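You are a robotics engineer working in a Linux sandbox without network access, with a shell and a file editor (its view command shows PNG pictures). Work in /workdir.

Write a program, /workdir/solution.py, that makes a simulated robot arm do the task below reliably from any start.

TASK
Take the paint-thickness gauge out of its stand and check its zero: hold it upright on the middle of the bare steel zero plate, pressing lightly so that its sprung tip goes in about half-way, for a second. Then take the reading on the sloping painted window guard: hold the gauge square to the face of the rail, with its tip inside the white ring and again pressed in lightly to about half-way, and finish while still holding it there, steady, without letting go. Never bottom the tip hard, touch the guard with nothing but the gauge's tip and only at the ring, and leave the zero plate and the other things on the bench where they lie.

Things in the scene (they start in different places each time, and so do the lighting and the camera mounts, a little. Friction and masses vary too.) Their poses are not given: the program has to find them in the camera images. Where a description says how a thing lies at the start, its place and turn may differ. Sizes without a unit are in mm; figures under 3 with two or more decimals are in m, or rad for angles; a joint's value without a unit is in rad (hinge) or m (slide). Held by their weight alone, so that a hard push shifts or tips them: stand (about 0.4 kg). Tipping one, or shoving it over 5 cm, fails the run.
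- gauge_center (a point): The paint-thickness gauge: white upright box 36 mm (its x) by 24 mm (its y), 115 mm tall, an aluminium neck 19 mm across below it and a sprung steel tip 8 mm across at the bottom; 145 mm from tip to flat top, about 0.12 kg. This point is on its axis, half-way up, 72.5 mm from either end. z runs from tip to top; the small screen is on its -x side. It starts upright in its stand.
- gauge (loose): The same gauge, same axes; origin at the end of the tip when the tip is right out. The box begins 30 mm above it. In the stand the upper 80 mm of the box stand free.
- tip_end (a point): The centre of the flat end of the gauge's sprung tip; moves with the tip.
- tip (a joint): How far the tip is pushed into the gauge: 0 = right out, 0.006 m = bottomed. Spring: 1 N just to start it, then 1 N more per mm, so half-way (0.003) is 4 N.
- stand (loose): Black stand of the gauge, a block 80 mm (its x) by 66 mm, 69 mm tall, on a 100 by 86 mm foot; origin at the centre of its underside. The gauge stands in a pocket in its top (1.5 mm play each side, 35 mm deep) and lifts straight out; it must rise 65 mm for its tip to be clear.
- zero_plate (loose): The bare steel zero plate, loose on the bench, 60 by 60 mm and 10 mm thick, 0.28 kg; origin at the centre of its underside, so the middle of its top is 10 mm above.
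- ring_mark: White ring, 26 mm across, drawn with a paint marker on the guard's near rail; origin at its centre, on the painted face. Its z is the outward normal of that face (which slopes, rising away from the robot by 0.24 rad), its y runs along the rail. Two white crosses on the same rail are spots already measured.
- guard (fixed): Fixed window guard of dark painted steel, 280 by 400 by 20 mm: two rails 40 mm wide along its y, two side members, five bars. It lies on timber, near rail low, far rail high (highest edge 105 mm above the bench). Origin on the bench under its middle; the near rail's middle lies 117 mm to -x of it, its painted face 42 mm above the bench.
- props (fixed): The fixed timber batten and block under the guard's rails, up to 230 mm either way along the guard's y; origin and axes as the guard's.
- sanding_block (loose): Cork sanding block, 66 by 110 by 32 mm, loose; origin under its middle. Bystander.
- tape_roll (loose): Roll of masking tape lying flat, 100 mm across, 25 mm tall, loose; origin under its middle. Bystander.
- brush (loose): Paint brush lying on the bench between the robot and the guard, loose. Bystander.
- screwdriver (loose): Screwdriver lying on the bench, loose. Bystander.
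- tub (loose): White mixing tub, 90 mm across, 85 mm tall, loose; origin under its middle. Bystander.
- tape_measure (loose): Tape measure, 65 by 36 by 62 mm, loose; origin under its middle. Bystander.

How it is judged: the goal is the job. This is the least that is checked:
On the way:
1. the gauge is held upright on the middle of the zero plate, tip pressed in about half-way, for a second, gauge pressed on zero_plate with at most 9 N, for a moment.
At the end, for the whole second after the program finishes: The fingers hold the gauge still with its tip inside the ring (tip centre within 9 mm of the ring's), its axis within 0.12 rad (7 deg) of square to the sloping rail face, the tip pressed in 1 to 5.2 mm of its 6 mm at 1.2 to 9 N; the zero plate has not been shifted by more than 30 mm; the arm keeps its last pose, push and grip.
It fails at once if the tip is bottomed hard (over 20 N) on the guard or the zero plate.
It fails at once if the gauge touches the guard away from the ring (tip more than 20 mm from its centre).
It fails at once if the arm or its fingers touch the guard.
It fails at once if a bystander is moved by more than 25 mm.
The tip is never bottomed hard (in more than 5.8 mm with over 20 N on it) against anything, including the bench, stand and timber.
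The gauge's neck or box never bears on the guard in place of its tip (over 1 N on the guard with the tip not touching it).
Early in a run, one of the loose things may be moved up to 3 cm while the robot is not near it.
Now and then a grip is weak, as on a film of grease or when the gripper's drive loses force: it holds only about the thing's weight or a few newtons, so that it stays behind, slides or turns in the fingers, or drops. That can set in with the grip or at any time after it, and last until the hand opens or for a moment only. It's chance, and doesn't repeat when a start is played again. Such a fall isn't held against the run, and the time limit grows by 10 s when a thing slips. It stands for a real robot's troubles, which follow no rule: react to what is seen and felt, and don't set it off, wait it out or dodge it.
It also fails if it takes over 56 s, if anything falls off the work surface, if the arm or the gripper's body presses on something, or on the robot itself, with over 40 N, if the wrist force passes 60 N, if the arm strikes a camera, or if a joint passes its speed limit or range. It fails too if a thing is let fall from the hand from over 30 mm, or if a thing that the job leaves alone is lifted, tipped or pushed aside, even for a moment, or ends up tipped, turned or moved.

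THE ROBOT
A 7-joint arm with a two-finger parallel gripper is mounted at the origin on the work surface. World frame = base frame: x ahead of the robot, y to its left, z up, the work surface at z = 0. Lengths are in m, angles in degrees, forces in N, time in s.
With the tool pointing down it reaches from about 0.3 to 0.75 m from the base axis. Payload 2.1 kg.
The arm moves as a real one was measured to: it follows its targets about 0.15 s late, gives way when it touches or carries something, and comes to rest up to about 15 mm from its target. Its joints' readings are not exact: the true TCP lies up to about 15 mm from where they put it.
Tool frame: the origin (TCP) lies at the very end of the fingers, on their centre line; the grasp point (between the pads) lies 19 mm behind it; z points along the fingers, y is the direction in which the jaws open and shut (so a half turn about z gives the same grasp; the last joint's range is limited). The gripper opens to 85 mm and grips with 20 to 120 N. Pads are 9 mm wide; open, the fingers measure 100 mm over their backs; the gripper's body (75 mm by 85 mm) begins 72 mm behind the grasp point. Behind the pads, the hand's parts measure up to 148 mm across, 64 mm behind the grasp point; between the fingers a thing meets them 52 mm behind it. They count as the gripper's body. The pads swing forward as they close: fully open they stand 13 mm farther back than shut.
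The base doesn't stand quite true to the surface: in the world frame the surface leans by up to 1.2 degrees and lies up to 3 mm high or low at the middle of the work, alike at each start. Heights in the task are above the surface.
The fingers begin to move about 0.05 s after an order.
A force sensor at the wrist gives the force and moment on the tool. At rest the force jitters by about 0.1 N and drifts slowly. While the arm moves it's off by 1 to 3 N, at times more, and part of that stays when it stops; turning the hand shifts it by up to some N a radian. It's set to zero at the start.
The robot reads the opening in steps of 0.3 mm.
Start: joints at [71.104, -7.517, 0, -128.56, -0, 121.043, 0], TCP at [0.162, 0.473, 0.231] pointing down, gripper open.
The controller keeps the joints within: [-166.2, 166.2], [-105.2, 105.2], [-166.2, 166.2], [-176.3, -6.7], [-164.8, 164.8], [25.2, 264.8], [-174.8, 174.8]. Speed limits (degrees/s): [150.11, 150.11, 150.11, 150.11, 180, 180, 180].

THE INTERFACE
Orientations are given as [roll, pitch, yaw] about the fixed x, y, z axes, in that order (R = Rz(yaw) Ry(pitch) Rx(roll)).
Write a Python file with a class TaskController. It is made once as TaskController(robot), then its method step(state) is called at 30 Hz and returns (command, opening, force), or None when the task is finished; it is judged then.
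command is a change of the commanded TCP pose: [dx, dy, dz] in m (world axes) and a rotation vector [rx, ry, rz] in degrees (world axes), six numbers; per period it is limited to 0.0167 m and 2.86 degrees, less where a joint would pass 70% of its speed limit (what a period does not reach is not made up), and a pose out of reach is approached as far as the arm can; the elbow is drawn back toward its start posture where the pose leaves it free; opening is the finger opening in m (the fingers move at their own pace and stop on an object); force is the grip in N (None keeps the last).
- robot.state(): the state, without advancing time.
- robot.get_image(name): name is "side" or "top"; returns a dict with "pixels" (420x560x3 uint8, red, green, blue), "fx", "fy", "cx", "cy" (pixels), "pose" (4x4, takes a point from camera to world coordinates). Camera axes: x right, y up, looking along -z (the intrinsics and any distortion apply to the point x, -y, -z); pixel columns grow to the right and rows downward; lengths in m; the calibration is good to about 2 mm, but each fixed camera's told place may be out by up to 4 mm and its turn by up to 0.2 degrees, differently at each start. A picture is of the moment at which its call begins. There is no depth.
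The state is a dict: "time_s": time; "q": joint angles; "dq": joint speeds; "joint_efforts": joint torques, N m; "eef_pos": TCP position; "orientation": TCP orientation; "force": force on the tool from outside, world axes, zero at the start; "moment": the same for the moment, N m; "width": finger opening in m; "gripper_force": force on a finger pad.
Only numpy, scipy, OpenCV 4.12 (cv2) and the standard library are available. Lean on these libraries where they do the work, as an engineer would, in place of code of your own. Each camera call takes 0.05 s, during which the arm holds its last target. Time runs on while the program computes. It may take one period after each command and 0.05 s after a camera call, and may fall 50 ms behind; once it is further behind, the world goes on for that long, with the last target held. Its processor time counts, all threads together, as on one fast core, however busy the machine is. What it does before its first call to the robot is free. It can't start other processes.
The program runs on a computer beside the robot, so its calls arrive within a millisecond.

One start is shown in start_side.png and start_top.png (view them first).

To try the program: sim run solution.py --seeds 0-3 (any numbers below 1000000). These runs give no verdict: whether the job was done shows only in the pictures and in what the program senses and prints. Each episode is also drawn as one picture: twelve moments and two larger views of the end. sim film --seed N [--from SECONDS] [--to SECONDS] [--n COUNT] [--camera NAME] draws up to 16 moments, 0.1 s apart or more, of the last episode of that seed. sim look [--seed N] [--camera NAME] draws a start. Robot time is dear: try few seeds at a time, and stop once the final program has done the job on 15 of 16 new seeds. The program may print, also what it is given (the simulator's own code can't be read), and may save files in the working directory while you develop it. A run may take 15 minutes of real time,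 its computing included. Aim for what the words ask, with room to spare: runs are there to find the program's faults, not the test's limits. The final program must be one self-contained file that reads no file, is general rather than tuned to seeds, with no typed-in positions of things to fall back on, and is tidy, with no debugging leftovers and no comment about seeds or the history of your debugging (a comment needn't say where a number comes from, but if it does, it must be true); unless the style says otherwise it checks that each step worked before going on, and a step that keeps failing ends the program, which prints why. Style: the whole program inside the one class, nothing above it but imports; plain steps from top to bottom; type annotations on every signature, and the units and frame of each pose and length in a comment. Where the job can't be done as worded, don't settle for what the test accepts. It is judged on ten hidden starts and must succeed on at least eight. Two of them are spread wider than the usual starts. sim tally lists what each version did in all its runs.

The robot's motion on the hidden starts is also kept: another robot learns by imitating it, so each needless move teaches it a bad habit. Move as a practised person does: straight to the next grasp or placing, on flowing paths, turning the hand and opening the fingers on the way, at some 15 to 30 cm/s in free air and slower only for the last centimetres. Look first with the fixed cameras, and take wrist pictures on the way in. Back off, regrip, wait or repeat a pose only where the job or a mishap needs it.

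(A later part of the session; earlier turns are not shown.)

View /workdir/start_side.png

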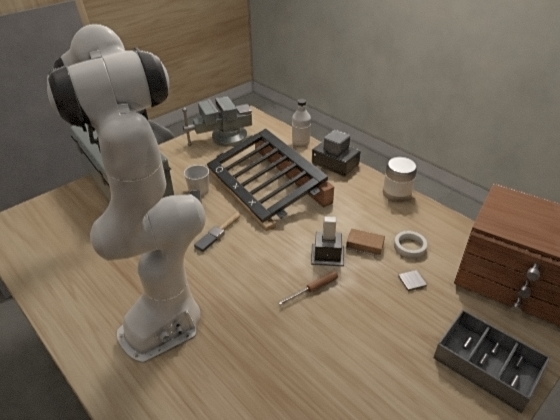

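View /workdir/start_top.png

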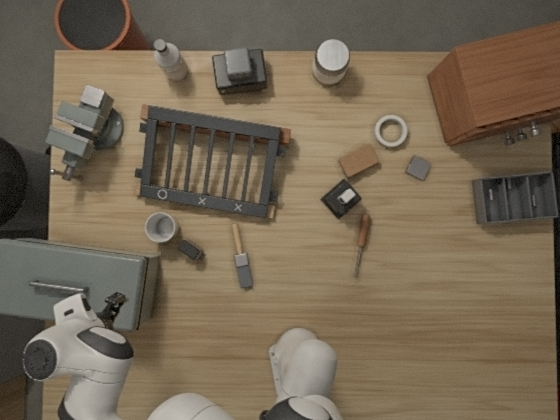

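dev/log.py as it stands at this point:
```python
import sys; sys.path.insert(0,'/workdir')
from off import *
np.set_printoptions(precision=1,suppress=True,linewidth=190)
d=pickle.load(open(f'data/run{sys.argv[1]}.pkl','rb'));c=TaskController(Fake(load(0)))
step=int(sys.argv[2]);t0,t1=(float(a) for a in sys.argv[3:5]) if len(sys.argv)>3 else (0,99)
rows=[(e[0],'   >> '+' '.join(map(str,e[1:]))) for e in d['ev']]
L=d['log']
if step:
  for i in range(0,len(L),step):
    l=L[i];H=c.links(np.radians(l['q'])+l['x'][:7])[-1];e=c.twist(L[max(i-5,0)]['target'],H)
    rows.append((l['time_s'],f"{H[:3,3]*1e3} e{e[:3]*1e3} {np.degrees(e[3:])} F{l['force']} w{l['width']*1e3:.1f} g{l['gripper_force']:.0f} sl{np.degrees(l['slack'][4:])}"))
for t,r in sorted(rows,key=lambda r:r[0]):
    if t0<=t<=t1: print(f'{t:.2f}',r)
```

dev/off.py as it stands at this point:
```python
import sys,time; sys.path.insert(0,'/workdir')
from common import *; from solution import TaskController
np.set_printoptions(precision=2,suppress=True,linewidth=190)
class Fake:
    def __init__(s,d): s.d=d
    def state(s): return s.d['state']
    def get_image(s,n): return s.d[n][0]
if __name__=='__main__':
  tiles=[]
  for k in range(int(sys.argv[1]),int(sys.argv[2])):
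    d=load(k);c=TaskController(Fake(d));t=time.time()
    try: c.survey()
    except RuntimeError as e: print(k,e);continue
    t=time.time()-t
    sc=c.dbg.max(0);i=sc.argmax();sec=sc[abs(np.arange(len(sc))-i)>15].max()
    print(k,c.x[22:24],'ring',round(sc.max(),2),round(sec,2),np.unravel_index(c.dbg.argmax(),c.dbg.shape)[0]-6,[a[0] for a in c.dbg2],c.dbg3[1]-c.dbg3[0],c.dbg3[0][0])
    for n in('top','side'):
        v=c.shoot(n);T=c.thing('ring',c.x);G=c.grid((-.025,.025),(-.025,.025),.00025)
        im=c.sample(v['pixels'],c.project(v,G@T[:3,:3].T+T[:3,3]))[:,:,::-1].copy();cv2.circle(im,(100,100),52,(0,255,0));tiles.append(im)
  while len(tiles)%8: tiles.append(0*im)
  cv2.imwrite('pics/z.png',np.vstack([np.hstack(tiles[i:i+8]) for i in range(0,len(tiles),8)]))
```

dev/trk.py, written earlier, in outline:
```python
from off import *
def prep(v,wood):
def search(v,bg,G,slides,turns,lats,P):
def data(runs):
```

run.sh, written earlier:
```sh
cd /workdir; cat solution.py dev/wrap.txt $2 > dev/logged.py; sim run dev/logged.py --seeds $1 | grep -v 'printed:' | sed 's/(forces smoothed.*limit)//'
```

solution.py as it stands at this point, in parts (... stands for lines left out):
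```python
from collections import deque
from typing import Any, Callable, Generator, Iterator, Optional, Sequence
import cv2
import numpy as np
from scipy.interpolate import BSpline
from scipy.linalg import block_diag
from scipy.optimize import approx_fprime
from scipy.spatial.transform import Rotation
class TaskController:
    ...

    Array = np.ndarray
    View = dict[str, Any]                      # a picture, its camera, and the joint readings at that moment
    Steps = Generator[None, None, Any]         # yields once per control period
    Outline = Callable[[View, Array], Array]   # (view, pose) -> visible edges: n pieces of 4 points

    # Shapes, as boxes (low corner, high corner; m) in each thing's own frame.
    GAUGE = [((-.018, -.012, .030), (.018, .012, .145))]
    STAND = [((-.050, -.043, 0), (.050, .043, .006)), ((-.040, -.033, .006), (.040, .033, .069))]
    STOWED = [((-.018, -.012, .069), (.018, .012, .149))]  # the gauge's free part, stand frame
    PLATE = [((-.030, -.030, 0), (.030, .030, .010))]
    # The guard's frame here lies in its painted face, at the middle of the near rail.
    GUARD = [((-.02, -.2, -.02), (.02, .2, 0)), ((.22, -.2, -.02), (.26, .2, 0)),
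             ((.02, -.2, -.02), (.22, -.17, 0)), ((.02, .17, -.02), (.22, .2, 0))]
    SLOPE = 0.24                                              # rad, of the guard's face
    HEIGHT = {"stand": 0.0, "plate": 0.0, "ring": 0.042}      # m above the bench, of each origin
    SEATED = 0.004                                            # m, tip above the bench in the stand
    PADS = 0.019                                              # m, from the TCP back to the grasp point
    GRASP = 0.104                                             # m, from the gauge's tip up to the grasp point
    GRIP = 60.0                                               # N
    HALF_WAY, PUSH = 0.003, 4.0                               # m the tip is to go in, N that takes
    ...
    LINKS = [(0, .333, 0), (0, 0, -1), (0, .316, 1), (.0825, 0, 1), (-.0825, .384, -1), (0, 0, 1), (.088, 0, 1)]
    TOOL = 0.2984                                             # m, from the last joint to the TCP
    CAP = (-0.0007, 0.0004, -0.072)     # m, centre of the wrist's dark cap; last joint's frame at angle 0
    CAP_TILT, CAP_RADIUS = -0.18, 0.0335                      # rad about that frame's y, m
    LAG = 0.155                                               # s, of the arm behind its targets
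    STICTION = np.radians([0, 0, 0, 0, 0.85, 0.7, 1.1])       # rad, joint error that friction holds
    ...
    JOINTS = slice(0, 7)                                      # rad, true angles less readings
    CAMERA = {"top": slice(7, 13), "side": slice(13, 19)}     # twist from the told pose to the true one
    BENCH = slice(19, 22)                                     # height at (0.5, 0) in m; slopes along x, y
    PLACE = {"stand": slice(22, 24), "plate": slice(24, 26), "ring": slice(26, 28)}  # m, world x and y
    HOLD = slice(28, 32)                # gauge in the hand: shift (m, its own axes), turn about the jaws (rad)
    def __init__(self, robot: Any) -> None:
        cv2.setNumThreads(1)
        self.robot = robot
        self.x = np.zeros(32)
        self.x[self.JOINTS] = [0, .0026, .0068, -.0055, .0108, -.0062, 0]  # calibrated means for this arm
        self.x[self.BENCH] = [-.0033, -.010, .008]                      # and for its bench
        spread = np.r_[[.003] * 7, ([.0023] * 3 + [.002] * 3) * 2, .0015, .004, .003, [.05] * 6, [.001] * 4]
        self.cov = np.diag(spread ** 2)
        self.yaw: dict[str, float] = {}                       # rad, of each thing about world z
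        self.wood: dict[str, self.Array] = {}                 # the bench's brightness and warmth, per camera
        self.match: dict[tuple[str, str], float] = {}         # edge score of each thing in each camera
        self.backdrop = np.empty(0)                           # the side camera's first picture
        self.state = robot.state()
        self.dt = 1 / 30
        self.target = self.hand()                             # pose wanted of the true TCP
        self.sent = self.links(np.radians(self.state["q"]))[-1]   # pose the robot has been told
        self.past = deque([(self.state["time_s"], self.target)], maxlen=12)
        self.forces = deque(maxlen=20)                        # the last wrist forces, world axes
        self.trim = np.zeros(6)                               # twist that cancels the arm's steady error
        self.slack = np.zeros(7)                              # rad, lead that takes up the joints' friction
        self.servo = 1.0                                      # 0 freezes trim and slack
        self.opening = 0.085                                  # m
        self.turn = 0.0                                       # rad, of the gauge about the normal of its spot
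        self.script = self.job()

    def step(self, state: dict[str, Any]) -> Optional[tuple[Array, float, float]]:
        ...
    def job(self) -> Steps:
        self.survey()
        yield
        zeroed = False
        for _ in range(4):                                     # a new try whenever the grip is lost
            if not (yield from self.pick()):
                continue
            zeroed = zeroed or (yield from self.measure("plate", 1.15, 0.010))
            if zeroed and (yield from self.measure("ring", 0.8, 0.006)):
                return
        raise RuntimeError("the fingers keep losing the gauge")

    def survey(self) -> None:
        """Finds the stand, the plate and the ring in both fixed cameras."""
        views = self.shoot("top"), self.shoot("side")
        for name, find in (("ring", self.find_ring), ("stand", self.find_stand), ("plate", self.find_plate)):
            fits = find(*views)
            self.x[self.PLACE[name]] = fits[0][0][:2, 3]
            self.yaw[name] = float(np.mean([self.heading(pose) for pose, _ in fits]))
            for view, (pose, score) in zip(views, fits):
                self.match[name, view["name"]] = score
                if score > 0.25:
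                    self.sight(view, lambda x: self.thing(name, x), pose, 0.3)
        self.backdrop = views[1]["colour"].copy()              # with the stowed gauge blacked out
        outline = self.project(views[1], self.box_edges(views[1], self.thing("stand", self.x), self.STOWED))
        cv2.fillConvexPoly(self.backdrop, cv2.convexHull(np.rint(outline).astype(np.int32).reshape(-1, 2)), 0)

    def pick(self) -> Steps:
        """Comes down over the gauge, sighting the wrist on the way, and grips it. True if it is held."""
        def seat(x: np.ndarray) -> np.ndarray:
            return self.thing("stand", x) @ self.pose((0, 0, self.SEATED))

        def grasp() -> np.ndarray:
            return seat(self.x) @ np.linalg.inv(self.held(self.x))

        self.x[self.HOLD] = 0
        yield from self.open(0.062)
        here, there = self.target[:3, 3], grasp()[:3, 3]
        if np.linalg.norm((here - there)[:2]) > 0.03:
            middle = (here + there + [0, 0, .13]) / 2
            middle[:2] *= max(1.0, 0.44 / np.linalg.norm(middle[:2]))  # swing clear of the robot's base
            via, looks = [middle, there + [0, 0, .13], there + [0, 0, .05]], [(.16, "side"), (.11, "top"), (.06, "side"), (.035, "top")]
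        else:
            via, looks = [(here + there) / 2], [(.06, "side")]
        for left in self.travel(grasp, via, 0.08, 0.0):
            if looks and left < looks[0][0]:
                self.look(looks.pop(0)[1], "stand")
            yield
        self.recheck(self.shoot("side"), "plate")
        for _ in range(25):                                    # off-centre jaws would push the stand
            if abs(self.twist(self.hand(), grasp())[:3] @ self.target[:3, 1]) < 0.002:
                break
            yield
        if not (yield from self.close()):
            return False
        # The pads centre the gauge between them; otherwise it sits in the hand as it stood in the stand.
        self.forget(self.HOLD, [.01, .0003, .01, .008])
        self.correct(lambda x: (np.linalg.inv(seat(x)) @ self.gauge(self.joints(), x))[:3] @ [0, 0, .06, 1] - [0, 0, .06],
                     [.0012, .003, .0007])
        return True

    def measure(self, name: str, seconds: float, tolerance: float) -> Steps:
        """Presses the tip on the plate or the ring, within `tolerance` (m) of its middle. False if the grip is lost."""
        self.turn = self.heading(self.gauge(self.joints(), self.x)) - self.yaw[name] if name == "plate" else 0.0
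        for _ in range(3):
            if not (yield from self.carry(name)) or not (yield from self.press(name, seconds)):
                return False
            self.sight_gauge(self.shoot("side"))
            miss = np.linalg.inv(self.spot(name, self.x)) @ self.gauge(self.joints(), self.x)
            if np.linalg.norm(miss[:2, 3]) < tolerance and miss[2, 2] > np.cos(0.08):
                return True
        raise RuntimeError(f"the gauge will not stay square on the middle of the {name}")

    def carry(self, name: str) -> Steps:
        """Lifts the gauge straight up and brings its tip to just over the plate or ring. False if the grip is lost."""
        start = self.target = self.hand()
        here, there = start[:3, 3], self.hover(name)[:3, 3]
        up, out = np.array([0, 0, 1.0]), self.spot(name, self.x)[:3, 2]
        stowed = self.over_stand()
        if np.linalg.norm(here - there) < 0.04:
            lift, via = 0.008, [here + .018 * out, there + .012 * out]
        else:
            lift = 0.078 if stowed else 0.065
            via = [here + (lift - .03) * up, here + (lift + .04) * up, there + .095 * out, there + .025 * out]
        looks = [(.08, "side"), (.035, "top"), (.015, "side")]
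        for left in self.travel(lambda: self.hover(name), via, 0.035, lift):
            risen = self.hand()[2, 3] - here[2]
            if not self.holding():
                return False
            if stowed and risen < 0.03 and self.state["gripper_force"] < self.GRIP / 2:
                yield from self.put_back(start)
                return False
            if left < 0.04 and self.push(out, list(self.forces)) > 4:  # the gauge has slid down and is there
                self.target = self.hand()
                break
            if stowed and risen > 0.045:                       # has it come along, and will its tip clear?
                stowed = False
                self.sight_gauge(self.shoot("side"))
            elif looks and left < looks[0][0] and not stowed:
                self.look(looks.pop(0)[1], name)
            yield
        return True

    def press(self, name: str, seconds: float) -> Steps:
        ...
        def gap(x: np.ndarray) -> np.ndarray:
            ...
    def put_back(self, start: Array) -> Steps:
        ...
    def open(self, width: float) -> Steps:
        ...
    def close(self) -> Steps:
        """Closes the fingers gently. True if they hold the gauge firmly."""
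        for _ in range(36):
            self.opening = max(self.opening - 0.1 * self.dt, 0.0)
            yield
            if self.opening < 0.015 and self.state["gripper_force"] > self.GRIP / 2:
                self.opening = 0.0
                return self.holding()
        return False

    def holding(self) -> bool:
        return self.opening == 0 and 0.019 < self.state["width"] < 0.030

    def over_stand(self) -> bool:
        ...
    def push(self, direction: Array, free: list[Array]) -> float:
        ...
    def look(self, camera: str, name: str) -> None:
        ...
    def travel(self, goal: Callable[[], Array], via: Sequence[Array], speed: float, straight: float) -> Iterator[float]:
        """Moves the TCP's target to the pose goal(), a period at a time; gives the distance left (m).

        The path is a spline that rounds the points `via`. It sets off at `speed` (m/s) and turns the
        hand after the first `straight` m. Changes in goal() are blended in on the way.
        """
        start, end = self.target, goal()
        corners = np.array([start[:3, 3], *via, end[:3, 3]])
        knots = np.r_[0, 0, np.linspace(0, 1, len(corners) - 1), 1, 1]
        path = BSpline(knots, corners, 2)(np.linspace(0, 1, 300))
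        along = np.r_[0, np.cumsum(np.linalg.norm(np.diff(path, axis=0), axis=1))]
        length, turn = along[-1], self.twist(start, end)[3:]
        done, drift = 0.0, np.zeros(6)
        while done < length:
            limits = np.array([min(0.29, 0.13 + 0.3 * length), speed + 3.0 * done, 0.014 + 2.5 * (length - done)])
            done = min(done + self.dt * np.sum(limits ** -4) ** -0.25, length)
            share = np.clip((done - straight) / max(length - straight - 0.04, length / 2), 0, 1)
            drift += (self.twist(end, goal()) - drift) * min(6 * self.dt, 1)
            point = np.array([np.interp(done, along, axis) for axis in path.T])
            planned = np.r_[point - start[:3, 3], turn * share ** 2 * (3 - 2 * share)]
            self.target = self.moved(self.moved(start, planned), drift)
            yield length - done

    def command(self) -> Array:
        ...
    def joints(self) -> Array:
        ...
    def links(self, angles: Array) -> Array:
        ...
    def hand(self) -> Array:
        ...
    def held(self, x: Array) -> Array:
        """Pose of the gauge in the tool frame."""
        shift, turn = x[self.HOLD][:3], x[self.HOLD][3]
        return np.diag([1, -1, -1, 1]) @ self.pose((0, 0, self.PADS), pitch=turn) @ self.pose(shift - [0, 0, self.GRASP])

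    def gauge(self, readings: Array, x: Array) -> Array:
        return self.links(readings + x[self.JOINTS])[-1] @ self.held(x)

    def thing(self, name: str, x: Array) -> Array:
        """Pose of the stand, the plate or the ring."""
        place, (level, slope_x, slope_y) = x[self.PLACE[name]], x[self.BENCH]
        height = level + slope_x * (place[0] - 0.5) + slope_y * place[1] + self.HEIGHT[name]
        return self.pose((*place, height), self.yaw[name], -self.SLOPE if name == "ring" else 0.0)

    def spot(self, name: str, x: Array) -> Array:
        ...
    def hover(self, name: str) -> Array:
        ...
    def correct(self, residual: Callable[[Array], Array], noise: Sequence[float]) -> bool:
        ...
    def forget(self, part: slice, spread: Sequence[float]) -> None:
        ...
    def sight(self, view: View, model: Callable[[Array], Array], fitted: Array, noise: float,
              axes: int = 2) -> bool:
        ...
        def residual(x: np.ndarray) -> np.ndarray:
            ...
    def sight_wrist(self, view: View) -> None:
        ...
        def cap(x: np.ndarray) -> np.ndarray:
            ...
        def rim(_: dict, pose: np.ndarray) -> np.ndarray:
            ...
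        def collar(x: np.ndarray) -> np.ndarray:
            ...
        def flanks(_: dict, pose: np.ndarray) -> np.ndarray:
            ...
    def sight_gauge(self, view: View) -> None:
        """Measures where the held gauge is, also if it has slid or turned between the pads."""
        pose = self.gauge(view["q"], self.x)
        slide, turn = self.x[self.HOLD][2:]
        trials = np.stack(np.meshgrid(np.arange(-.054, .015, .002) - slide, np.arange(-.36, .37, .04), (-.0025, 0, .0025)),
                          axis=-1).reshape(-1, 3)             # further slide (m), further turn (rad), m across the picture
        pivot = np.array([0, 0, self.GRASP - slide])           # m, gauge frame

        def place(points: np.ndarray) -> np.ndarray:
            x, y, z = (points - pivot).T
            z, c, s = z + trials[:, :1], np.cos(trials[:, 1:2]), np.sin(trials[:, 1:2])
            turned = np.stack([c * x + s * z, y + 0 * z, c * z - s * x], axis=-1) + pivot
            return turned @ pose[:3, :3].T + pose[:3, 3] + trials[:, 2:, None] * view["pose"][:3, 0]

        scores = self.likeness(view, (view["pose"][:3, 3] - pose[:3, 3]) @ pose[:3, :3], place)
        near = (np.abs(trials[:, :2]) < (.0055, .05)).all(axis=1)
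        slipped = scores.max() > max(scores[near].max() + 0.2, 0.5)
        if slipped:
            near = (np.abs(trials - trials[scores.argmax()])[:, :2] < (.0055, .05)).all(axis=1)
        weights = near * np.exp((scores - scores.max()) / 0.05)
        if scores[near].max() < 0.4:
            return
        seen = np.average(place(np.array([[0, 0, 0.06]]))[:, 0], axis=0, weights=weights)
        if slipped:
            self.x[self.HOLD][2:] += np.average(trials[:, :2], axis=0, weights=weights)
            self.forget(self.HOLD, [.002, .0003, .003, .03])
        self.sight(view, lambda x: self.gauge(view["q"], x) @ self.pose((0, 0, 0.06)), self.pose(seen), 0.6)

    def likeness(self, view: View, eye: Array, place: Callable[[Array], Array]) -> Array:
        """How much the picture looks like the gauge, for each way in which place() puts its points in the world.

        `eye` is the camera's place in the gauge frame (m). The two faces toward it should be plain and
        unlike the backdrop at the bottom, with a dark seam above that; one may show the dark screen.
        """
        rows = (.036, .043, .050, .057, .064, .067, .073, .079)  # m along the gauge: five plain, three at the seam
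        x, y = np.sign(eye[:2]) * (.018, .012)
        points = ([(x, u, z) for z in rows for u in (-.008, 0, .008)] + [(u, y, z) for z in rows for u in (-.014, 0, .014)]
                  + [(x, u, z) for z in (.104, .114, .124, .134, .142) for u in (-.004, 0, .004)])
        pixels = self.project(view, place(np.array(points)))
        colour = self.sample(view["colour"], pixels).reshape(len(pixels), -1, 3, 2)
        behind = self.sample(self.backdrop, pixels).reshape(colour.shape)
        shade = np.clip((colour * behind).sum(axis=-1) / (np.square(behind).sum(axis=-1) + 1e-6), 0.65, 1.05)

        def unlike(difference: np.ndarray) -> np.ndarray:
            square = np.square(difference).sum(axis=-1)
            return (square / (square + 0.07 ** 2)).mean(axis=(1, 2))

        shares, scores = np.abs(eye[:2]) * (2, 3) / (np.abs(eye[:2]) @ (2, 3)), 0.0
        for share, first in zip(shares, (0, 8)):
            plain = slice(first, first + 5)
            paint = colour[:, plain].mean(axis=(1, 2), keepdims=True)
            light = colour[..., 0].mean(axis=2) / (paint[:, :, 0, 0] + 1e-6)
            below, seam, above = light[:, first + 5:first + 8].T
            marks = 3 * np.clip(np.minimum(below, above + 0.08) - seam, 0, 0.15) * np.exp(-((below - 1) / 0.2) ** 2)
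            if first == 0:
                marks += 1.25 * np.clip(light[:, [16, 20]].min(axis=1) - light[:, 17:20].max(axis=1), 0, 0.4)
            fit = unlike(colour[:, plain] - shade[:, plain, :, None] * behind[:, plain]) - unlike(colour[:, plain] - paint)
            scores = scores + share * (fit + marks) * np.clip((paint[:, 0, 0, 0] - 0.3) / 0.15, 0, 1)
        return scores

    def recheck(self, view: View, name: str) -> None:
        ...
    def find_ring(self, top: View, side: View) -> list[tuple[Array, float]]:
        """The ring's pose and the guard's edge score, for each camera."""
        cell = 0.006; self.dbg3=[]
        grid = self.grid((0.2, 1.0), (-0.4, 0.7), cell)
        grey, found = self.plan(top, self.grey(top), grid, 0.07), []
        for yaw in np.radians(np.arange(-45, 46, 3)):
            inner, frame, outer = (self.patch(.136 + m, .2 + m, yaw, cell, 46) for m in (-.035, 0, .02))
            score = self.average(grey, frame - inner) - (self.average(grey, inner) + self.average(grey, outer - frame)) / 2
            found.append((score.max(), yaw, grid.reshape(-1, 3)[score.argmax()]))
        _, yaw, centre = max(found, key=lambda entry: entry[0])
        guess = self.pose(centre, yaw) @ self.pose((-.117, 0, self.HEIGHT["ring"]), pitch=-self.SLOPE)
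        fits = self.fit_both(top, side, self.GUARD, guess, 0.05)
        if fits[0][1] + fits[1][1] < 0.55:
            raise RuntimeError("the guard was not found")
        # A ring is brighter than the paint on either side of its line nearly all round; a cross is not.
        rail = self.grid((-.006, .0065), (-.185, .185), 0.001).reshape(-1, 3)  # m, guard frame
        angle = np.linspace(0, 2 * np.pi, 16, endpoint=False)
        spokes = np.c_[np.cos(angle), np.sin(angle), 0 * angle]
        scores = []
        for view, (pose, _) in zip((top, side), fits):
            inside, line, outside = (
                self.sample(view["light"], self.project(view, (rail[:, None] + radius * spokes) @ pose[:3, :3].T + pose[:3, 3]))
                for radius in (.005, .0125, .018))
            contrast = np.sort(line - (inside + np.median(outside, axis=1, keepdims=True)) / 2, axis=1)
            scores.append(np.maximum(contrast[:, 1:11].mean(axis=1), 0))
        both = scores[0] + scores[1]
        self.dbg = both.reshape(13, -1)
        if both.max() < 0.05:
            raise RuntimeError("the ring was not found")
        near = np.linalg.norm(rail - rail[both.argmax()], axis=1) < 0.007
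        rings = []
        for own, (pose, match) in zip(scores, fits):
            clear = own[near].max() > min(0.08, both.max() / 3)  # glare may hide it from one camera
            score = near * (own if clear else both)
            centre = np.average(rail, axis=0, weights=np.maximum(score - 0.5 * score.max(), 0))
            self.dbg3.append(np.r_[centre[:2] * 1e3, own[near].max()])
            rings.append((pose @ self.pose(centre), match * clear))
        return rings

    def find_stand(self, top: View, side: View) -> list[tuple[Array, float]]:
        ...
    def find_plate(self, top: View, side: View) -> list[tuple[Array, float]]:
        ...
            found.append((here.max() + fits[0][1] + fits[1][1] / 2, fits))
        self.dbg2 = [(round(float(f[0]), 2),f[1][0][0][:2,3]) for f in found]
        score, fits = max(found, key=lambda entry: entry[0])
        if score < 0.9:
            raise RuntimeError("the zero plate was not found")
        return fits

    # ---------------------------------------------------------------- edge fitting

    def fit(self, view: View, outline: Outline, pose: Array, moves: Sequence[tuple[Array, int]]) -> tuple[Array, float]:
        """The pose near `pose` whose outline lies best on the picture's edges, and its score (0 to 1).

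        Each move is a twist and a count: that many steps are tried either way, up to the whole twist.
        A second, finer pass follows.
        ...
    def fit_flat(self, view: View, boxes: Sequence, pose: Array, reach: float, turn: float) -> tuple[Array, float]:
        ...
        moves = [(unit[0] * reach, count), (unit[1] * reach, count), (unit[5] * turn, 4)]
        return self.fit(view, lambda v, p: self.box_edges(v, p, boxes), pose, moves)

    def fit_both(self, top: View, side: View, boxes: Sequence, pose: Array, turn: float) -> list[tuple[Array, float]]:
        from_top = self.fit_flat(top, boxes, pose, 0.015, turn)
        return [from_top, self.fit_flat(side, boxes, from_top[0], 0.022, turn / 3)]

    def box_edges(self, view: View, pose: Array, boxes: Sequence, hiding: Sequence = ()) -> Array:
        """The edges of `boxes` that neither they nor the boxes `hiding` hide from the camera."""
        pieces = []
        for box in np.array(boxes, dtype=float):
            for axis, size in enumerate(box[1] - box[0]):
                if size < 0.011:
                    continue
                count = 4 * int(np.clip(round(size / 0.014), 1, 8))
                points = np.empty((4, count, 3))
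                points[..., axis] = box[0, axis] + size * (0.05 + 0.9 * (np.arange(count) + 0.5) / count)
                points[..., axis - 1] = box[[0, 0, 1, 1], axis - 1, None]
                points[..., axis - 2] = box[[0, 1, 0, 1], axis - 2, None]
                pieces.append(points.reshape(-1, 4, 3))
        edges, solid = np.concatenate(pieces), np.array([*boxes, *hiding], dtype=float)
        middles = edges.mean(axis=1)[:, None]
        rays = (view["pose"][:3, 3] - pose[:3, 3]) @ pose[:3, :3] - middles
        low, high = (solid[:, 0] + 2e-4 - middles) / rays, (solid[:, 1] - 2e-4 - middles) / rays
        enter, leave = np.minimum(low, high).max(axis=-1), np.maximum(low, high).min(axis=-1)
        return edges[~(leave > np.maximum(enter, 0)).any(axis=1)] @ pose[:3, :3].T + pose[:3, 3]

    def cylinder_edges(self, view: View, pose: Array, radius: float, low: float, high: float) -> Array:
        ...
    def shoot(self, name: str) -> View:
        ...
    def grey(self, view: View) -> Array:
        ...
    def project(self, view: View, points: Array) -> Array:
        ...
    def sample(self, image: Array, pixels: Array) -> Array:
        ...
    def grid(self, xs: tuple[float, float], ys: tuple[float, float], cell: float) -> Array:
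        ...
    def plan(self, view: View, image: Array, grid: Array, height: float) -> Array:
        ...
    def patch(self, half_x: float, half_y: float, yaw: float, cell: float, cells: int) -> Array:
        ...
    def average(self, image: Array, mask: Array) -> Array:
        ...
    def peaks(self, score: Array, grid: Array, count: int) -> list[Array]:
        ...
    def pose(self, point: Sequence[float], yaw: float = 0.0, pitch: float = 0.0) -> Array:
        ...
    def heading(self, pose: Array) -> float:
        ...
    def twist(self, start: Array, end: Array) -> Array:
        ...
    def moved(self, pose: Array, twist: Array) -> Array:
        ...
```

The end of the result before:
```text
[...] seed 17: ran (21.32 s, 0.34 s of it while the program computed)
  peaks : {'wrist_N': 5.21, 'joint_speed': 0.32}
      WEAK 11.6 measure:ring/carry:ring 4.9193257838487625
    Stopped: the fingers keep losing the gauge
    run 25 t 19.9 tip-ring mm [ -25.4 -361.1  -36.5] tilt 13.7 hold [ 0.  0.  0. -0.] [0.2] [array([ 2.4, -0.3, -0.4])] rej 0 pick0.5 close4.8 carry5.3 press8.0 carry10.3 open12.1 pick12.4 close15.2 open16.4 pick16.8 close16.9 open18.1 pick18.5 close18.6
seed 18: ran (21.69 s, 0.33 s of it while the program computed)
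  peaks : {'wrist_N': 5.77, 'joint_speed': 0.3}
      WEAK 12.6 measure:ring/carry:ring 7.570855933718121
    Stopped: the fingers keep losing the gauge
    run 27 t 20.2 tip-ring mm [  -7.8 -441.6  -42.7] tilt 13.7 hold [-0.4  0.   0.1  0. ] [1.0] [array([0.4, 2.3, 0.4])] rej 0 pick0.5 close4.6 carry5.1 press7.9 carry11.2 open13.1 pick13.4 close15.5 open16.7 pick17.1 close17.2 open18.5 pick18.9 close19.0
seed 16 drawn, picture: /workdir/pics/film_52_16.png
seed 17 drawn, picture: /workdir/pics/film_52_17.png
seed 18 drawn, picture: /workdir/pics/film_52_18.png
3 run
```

```bash
cd /workdir; python3 dev/log.py 24 2 5.4 7.2 | grep -v 'rim\|flanks'| cut -c1-100; cat > dev/e2.py <<'E'
from off import *
T=[]
for k in sys.argv[1:]:
    d=pickle.load(open(f'data/run{k}.pkl','rb'))
    T.append(np.vstack([cv2.resize(d['views'][-3]['pixels'][70:300,170:470,::-1],None,fx=2,fy=2),cv2.resize(d['views'][-1]['pixels'][110:340,190:490,::-1],None,fx=2,fy=2)]))
cv2.imwrite('pics/z.png',np.hstack(T))
E
python3 dev/e2.py 25 26 27
```

View /workdir/pics/z.png

```text
5.42 [ 364.5 -306.6   84. ] e[ 0.1 -0.1 -2.5] [ 0.1 -0.1 -0. ] F[-0.8  0.7  5.4] w22.6 g59 sl[-0.8 -
5.48 [ 364.5 -306.7   84.1] e[ 0.1 -0.1 -5.4] [ 0.1 -0.1 -0. ] F[-0.4  0.4  2.2] w22.6 g59 sl[-0.8 -
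5.55 [ 364.6 -306.7   84.3] e[ 0.1 -0.1 -8.8] [ 0.  -0.1 -0. ] F[-0.5  0.8 -1.7] w22.6 g59 sl[-0.8 -
5.62 [ 364.8 -306.7   85.1] e[  0.3  -0.1 -12.3] [-0. -0.  0.] F[-0.5  0.7 -2.9] w22.6 g59 sl[-0.8 -
5.68 [ 365.3 -306.6   88.1] e[  0.9  -0.1 -14.6] [-0.1  0.   0.1] F[-0.2  0.7 -2.2] w22.6 g59 sl[-0.
5.75 [ 366.2 -306.6   93.5] e[  1.7  -0.1 -15.5] [-0.   0.   0.1] F[-0.4 -0.6 -2.9] w22.6 g59 sl[-0.
5.82 [ 366.7 -307.   101.2] e[  2.3  -0.4 -15.3] [-0.   0.1  0.1] F[-2.3  0.9 -1.4] w22.6 g59 sl[-0.
5.88 [ 367.5 -307.6  111.1] e[  3.1  -1.  -14.5] [ 0.  -0.   0.1] F[-0.8  1.6 -0.4] w25.4 g59 sl[-0.
5.95 [ 369.1 -308.6  123.4] e[  4.7  -2.1 -12.8] [-0.1 -0.3  0.1] F[-0.4 -0.1  1. ] w25.4 g59 sl[-0.
5.98    >> gauge [-1.3  0.1 -0.1  0. ] 0.72
6.07 [ 369.7 -307.8  146.6] e[ 5.3 -1.2 -1.6] [ 0.1 -0.5  0.1] F[ 0.2  0.1 -2.2] w21.3 g59 sl[-0.2 -
6.13 [ 369.7 -307.5  159.2] e[ 5.3 -1.  -2.4] [ 0.1 -0.6  0.1] F[ 0.4 -0.8 -2.2] w21.3 g59 sl[ 0.8 -
6.20 [ 372.  -306.3  170.8] e[ 5.9 -0.1 -4.9] [ 0.2 -0.8 -0.1] F[-3.  -1.4 -2.6] w21.3 g59 sl[ 0.8 -
6.27 [ 381.1 -304.1  183.6] e[-4.8 -1.6 -7.4] [-0.1 -1.2 -0.3] F[-3.7 -1.2 -1.4] w21.3 g60 sl[ 0.8 -
6.33 [ 392.8 -299.6  193.9] e[-7.9 -0.  -0.9] [-0.3 -1.2 -0.3] F[-3.5 -2.6  0.7] w21.3 g60 sl[ 0.8 -
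6.40 [ 407.4 -293.7  200.4] e[-8.5  2.8  3.7] [-0.5 -1.5 -0.3] F[-0.1 -1.8  0.4] w21.3 g60 sl[ 0.8 -
6.47 [ 423.4 -287.8  203. ] e[-7.9  5.6  5.6] [-0.6 -1.8 -0.3] F[0.8 0.7 0.7] w21.3 g60 sl[ 0.8 -0.7
6.53 [ 439.  -283.1  202.3] e[-7.7  7.2  4.9] [-0.6 -1.8 -0.3] F[-1.5  2.7  1.2] w21.3 g60 sl[ 0.8 -
6.60 [ 454.2 -279.8  199.5] e[-7.8  7.3  2.7] [-0.6 -1.7 -0.3] F[-0.9  1.5 -0.1] w21.3 g60 sl[ 0.8 -
6.67 [ 469.3 -277.6  196.2] e[-8.   6.5  0.5] [-0.5 -1.6 -0.3] F[ 2.  -0.7 -2.1] w21.3 g60 sl[ 0.8 -
6.73 [ 484.4 -275.6  193. ] e[-8.   5.4 -1.1] [-0.5 -1.5 -0.3] F[ 1.2  1.1 -2.4] w21.3 g60 sl[ 0.8 -
6.80 [ 499.3 -273.3  189.9] e[-7.8  4.8 -1.7] [-0.5 -1.4 -0.4] F[ 0.3 -0.4 -0.8] w21.3 g60 sl[0.8 0.
6.87    >> fit side fit_flat.<lambda> 0.48 [ 5.  -0.4] 0.8
6.87    >> gauge [ -0.    0.1 -46.8   0.4] 0.98
6.87 [ 512.7 -271.1  184.5] e[-8.7  4.1 -3.7] [-0.3 -1.2 -0.5] F[-0.   1.7 -1.7] w21.3 g60 sl[0.8 0.
6.98 [ 536.8 -267.8  177.9] e[ 2.2  4.7 -5.4] [-0.5 -1.3 -0.5] F[ 3.8  0.7 -0.3] w21.3 g60 sl[ 0.8 -
7.05 [ 545.9 -267.   173.4] e[-0.1  3.2 -3. ] [-0.5 -1.2 -0.5] F[ 2.2  0.4 -2.8] w21.3 g60 sl[0.8 0.
7.12 [ 552.7 -267.4  171.9] e[-4.3  2.4 -9.2] [-0.5 -0.9 -0.3] F[-0.3  1.4 -1.3] w21.3 g60 sl[0.8 0.
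```

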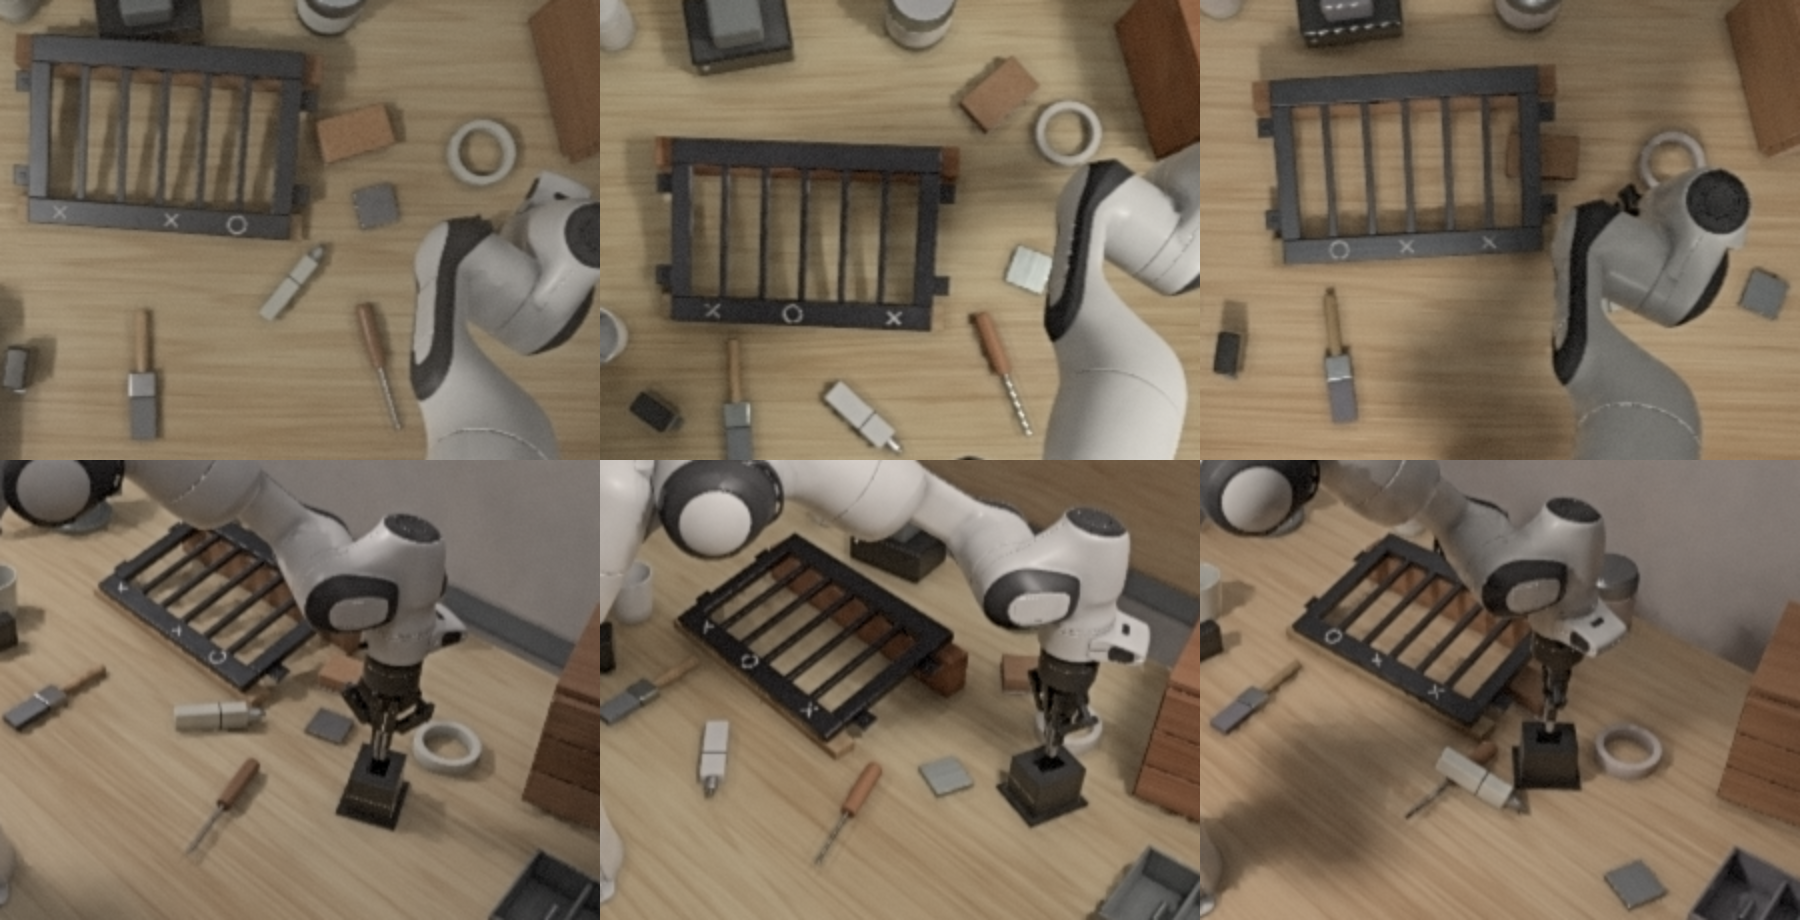

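```bash
cd /workdir; python3 - <<'E'
s=open('solution.py').read()
def rep(a,b):
    global s
    assert a in s,a
    s=s.replace(a,b)
def between(a,b,new):
    global s
    i=s.index(a);j=s.index(b,i);s=s[:i]+new+s[j:]
rep("    GAUGE = [((-.018, -.012, .030), (.018, .012, .145))]\n","")
between("        zeroed = False\n","            zeroed = zeroed or",'''        zeroed = False
        for attempt in range(4):                               # a new try whenever the grip is lost
            fallen = (yield from self.seek()) if attempt else None
            if not (yield from self.pick(fallen)):
                continue
''')
between("        self.backdrop = views[1]","    def pick(",'''        self.backdrop = {view["name"]: view["colour"].copy() for view in views}
        outline = self.project(views[1], self.box_edges(views[1], self.thing("stand", self.x), self.STOWED))
        cv2.fillConvexPoly(self.backdrop["side"], cv2.convexHull(np.rint(outline).astype(np.int32).reshape(-1, 2)), 0)

    def seek(self) -> Steps:
        """After a lost grip: the gauge's pose if it lies on the bench, None if it is still in its stand."""
        yield from self.open(0.066)
        if self.over_stand() and self.hand()[2, 3] < 0.125:    # too low for it to have left the pocket
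            return None
        for _ in range(20):                                    # let it come to rest
            yield
        for camera in ("side", "top"):
            fallen = self.find_fallen(self.shoot(camera))
            if fallen is not None:
                return fallen
        if not self.over_stand():
            raise RuntimeError("the gauge has dropped and does not lie in sight on the bench")
        return None

''')
between("    def pick(","        for left in self.travel(grasp",'''    def pick(self, fallen: Optional[Array]) -> Steps:
        """Grips the gauge in its stand, or lying at the pose `fallen`. True if it is held."""
        def seat(x: np.ndarray) -> np.ndarray:
            return self.thing("stand", x) @ self.pose((0, 0, self.SEATED)) if fallen is None else fallen

        def grasp() -> np.ndarray:
            return seat(self.x) @ np.linalg.inv(self.held(self.x))

        self.x[self.HOLD] = 0 if fallen is None else self.leaning_hold(fallen)
        self.opening = 2 * self.half[1] + 0.036
        here, there = self.target[:3, 3], grasp()[:3, 3]
        if fallen is not None:
            via, looks = [np.r_[here[:2], .19], np.r_[there[:2], .19], there + [0, 0, .05]], []
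        elif self.over_stand():
            via, looks = [(here + there) / 2], [(.06, "side")]
        else:
            middle = (here + there + [0, 0, .13]) / 2
            middle[:2] *= max(1.0, 0.44 / np.linalg.norm(middle[:2]))  # swing clear of the robot's base
            via = [middle, there + [0, 0, .13], there + [0, 0, .05]]
            looks = [(.16, "side"), (.11, "top"), (.06, "side"), (.035, "top")]
''')
rep('''    def measure(self''','''    def leaning_hold(self, fallen: Array) -> Array:
        """A hold on the lying gauge, the hand leaning toward its top so that it can be stood on its tip."""
        blocks = [(self.guard, np.array([.12, 0, -.05]), (.14, .225, .05)),  # pose, middle and half sizes (m)
                  (self.thing("stand", self.x), np.array([0, 0, .035]), (.05, .043, .035))]
        up = np.sign(fallen[2, 0])
        for lean in np.radians([45, 35, 25, 15]):
            x = self.x.copy()
            rise = 0.007 + self.PADS * np.cos(lean) - self.half[0]  # m, grasp point over the axis: fingertips off the bench
            x[self.HOLD] = [-up * rise, 0, 0, -up * (np.pi / 2 - lean)]
            hand = fallen @ np.linalg.inv(self.held(x))
            clear = all(np.linalg.norm(np.maximum(np.abs((np.linalg.inv(pose) @ hand @ [0, 0, -back, 1])[:3] - middle) - half, 0)) > girth
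                        for pose, middle, half in blocks for back, girth in ((.02, .042), (.08, .06), (.15, .055)))
            if clear and 0.28 < np.linalg.norm((hand @ [0, 0, -self.TOOL, 1])[:2]) < 0.76:
                return x[self.HOLD]
        raise RuntimeError("the gauge has dropped where the hand cannot take it safely")

    def measure(self''')
rep('''        self.turn = self.heading(self.gauge(self.joints(), self.x)) - self.yaw[name] if name == "plate" else 0.0
''','''        if abs(self.x[self.HOLD][3]) > 0.6:                    # a leaning hand leans across the arm's reach
            bearing = np.arctan2(*self.x[self.PLACE[name]][::-1])
            turns = bearing - self.yaw[name] + np.array([-np.pi, np.pi]) / 2
            efforts = []
            for self.turn in turns:
                efforts.append(np.linalg.norm(self.twist(self.target, self.hover(name))[3:]))
            self.turn = turns[np.argmin(efforts)]
        else:
            self.turn = self.heading(self.gauge(self.joints(), self.x)) - self.yaw[name] if name == "plate" else 0.0
''')
rep("here + (lift + .04) * up, there","np.r_[here[:2], max(here[2] + lift + .04, .195)], there")
rep("risen > 0.045:  ","risen > 0.055:  ")
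rep("0.019 < self.state[\"width\"] < 0.030","abs(self.state[\"width\"] - 2 * self.half[1]) < 0.006")
rep("""            if self.opening < 0.015 and self.state""","""            if self.opening < 2 * self.half[1] - 0.009 and self.state""")
rep("""        done, drift = 0.0, np.zeros(6)
""","""        span = max(length - straight - 0.04, length / 2)       # m of the path over which the hand turns
        cruise = min(0.29, 0.13 + 0.3 * length, 0.85 * span / (np.linalg.norm(turn) + 1e-6))  # m/s
        done, drift = 0.0, np.zeros(6)
""")
rep("[min(0.29, 0.13 + 0.3 * length), speed","[cruise, speed");rep("(done - straight) / max(length - straight - 0.04, length / 2)","(done - straight) / span")
rep("        self.backdrop = np.empty(0)                           # the side camera's first picture\n",
"""        self.backdrop: dict[str, self.Array] = {}             # the first pictures, the gauge blacked out
        self.guard = np.eye(4)                                # pose of the guard
        self.half = np.array([.018, .012])                    # m, half sizes of the gauge's box: across and along the jaws
""")
rep("self.sample(self.backdrop, pixels)",'self.sample(self.backdrop["side"], pixels)')
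rep("        slide, turn = self.x[self.HOLD][2:]\n","        shift = self.x[self.HOLD][:3]\n");rep(".002) - slide,",".002) - shift[2],");rep("np.array([0, 0, self.GRASP - slide])           ","[0, 0, self.GRASP] - shift                     ")
rep("""        x, y = np.sign(eye[:2]) * (.018, .012)
        points = ([(x, u, z) for z in rows for u in (-.008, 0, .008)] + [(u, y, z) for z in rows for u in (-.014, 0, .014)]
""","""        (x, y), (wide, deep) = np.sign(eye[:2]) * self.half, self.half - 0.004
        points = ([(x, u, z) for z in rows for u in (-deep, 0, deep)] + [(u, y, z) for z in rows for u in (-wide, 0, wide)]
""")
rep("np.abs(eye[:2]) * (2, 3) / (np.abs(eye[:2]) @ (2, 3)), 0.0","np.abs(eye[:2]) * self.half[::-1] / (np.abs(eye[:2]) @ self.half[::-1]), 0.0")
rep('''            raise RuntimeError("the guard was not found")
''','''            raise RuntimeError("the guard was not found")
        self.guard = fits[0][0]
''')
rep("    # ---------------------------------------------------------------- edge fitting",'''    def find_fallen(self, view: View) -> Optional[Array]:
        """Pose of the gauge lying on the bench, its y level, or None. Sets self.half to suit the side it lies on."""
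        cell = 0.004
        grid = self.grid((0.2, 0.8), (-0.6, 0.55), cell)
        change = np.linalg.norm((view["colour"] - self.backdrop[view["name"]]) * np.float32([1, 2]), axis=-1)
        new = self.plan(view, np.clip(4 * change, 0, 1) * self.grey(view) * (view["light"] > 0.6), grid, 0.02)
        yaws, scores = np.radians(np.arange(0, 180, 12)), []
        for yaw in yaws:
            inner, edge, outer = (self.patch(.055 + m, .012 + m, yaw, cell, 26) for m in (0, .022, .036))
            scores.append(self.average(new, inner) - self.average(new, outer - edge))
        found = []
        for point in self.peaks(np.max(scores, axis=0), grid, 2):
            yaw = yaws[np.array(scores)[:, (grid == point).all(axis=-1)].argmax()]
            for heading in (yaw, yaw + np.pi):
                for half in (np.array([.018, .012]), np.array([.012, .018])):
                    boxes = [((*-size, low), (*size, high)) for size, low, high in (   # box, seam and neck
                        (half, .030, .145), (half + .0003, .0705, .0755), (np.array([.008, .008]), .006, .030))]
                    middle = np.r_[point[:2], self.bench(point[:2], self.x) + half[0]]
                    pose = self.pose(middle, heading, np.pi / 2) @ self.pose((0, 0, -.0875))
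                    for reach, turn in ((0.02, 0.16), (0.005, 0.04)):
                        pose, score = self.fit_flat(view, boxes, pose, reach, turn)
                    found.append((score, pose, half))
        self.dbg4 = found
        score, pose, half = max(found, key=lambda entry: entry[0])
        if score < 0.36:
            return None
        self.half = half
        across = np.cross([0, 0, 1], pose[:3, 3])              # of the two like grips, the one that turns the wrist less
        return pose if pose[:3, 1] @ across > 0 else pose @ self.pose((0, 0, 0), np.pi)

    # ---------------------------------------------------------------- edge fitting''')
between("    def thing(","    def spot(",'''    def bench(self, place: Array, x: Array) -> float:
        """Height (m, world z) of the bench at world x and y."""
        return float(x[self.BENCH] @ [1, place[0] - 0.5, place[1]])

    def thing(self, name: str, x: Array) -> Array:
        """Pose of the stand, the plate or the ring."""
        place = x[self.PLACE[name]]
        return self.pose((*place, self.bench(place, x) + self.HEIGHT[name]), self.yaw[name],
                         -self.SLOPE if name == "ring" else 0.0)

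''')
rep('''boxes: Sequence, hiding: Sequence = ()) -> Array:
        """The edges of `boxes` that neither they nor the boxes `hiding` hide from the camera."""''','''boxes: Sequence) -> Array:
        """The edges of `boxes` that the camera can see."""''')
rep("np.array([*boxes, *hiding], dtype=float)","np.array(boxes, dtype=float)")
open('solution.py','w').write(s)
E
sed -i 's/c.GAUGE/[((-.018,-.012,.03),(.018,.012,.145))]/' dev/gv.py
cat > dev/fal.py <<'E'
from trk import *
np.set_printoptions(precision=2)
T=[]
for k in sys.argv[1:]:
    d=pickle.load(open(f'data/run{k}.pkl','rb'));V=[prep(v,d['wood']) for v in d['views']];c.backdrop={v['name']:v['colour'] for v in V[:2]}
    S=[v for v in V if 'seek' in v['phase']] or [V[-1],V[-3]]
    for v in S:
        v['light']=v['colour'][...,0].copy();c.x=v['x'];t=time.time();p=c.find_fallen(v);print(k,v['name'],'%.2f'%(time.time()-t),np.array([f[0] for f in c.dbg4]),None if p is None else (p[:3,3],c.half))
        sc,p,h=max(c.dbg4,key=lambda f:f[0]);u=c.project(v,p[:3,3]+p[:3,2]*.07);Z=5
        im=cv2.resize(cv2.getRectSubPix(v['pixels'][:,:,::-1].copy(),(80,80),tuple(map(float,u))),None,fx=Z,fy=Z,interpolation=cv2.INTER_CUBIC)
        for q in (c.project(v,c.box_edges(v,p,[((*-h,.03),(*h,.145)),((-.008,-.008,0),(.008,.008,.03))])).reshape(-1,2)-u+40)*Z: cv2.circle(im,tuple(q.astype(int)),1,(0,255,0),-1)
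        T.append(im)
while len(T)%4:T.append(0*im)
cv2.imwrite('pics/z.png',np.vstack([np.hstack(T[i:i+4]) for i in range(0,len(T),4)]))
E
python3 dev/fal.py 25 26 27 22
```

View /workdir/pics/z.png

```text
25 side 0.14 [0.44 0.38 0.36 0.27 0.25 0.28 0.25 0.28] (array([ 0.51, -0.09,  0.01]), array([0.02, 0.01]))
25 top 0.14 [0.44 0.39 0.37 0.31 0.26 0.26 0.28 0.26] (array([ 0.51, -0.09,  0.01]), array([0.02, 0.01]))
26 side 0.13 [0.36 0.48 0.3  0.37 0.28 0.31 0.29 0.31] (array([ 0.2 , -0.05,  0.01]), array([0.01, 0.02]))
26 top 0.14 [0.42 0.56 0.31 0.45 0.27 0.3  0.3  0.25] (array([ 0.2 , -0.05,  0.01]), array([0.01, 0.02]))
27 side 0.14 [0.39 0.36 0.32 0.29 0.26 0.22 0.22 0.23] (array([ 0.42, -0.29,  0.01]), array([0.02, 0.01]))
27 top 0.14 [0.34 0.3  0.29 0.24 0.24 0.25 0.22 0.24] None
22 side 0.14 [0.23 0.19 0.21 0.2  0.14 0.13 0.15 0.14] None
22 top 0.14 [0.31 0.31 0.25 0.25 0.21 0.23 0.24 0.22] None
```

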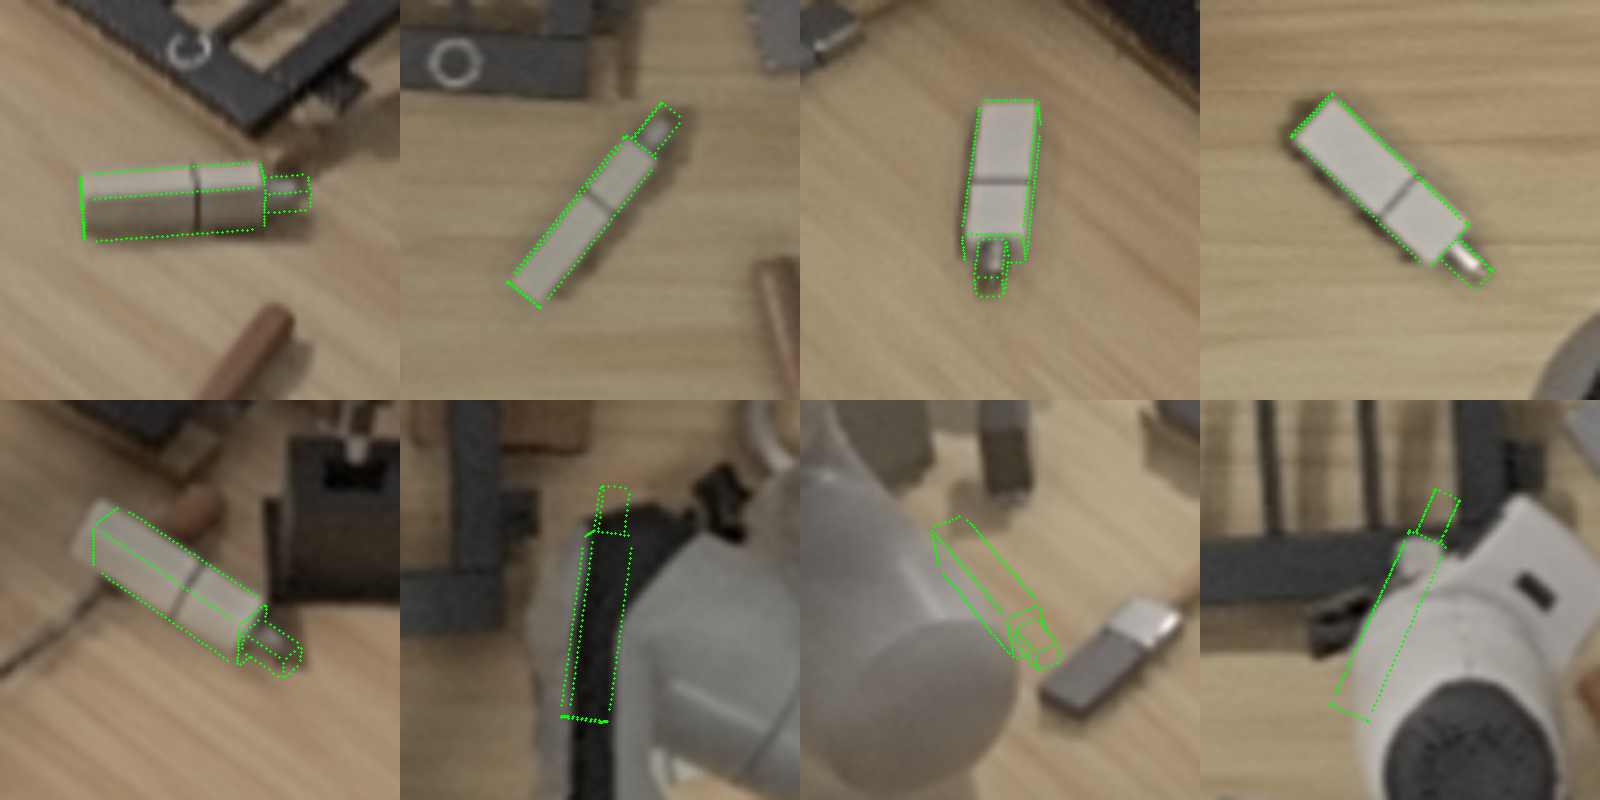

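```bash
cd /workdir; sed -i 's/if score < 0.36:/if score < 0.37:/' solution.py; bash dev/run.sh 17-18 dev/inj.txt; echo "('carry:plate',1.5,12,.027)" > dev/inj.cfg; bash dev/run.sh 20-21 dev/inj.txt
```

```text
seed 17: ran (14.77 s, 0.45 s of it while the program computed)
  peaks : {'wrist_N': 5.43, 'joint_speed': 0.32}
      WEAK 11.6 measure:ring/carry:ring 5.036399737000465
    Stopped: the gauge has dropped where the hand cannot take it safely
    run 28 t 13.2 tip-ring mm [ 1.5  0.5 55.5] tilt 0.4 hold [-0.6  0.   1.1  0.1] [0.3] [array([ 2.7, -0. , -0.3])] rej 0 pick0.5 close4.8 carry5.3 press7.9 carry10.2 open12.1 seek12.5
seed 18: ran (23.51 s, 0.42 s of it while the program computed)
  peaks : {'wrist_N': 25.98, 'joint_speed': 0.7}
      WEAK 12.6 measure:ring/carry:ring 8.144940783349739
    run 29 t 22.0 tip-ring mm [ 0.8  0.4 -1.9] tilt 0.6 hold [-5.4000e+00  1.0000e-01 -4.3000e+00 -1.1343e+03] [1.0, 4.3] [array([0.3, 2.3, 0.4]), array([-4.2, -4.5,  2. ])] rej 0 pick0.5 close4.6 carry5.1 press7.9 carry11.2 open13.0 seek13.4 pick14.1 close16.4 carry16.8 press20.3
seed 17 drawn, picture: /workdir/pics/film_54_17.png
seed 18 drawn, picture: /workdir/pics/film_54_18.png
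2 run
seed 20: ran (25.62 s, 0.44 s of it while the program computed)
  peaks : {'wrist_N': 5.48, 'joint_speed': 0.64}
      WEAK 6.7 measure:plate/carry:plate 5.132574811577797
      SLIP SEEN 13.5 [  0.2   0.1   7.2 -13.9] 0.77
    run 31 t 24.1 tip-ring mm [ 3.7 -3.9 -2.9] tilt 1.1 hold [-8.7000e+00  1.0000e-01  4.6000e+00 -1.0325e+03] [1.9, 0.4] [array([2.1, 2.4, 0.1]), array([ 0.9, -0.3,  0.3])] rej 0 pick0.5 close4.6 carry5.1 open7.3 seek7.7 pick8.3 close10.8 carry11.2 press14.7 carry17.6 press20.8
seed 21: ran (10.3 s, 0.42 s of it while the program computed)
  peaks : {'wrist_N': 5.32, 'joint_speed': 0.26}
      WEAK 7.2 measure:plate/carry:plate 5.3411418199539185
    Stopped: the gauge has dropped where the hand cannot take it safely
    run 30 t 8.7 tip-ring mm [  59.9 -171.4   20.2] tilt 13.6 hold [-1.6  0.   0.4  0.1] [] [array([ 1.9,  1.5, -0.1])] rej 0 pick0.5 close5.1 carry5.6 open7.7 seek8.0
seed 20 drawn, picture: /workdir/pics/film_56_20.png
seed 21 drawn, picture: /workdir/pics/film_56_21.png
2 run
```

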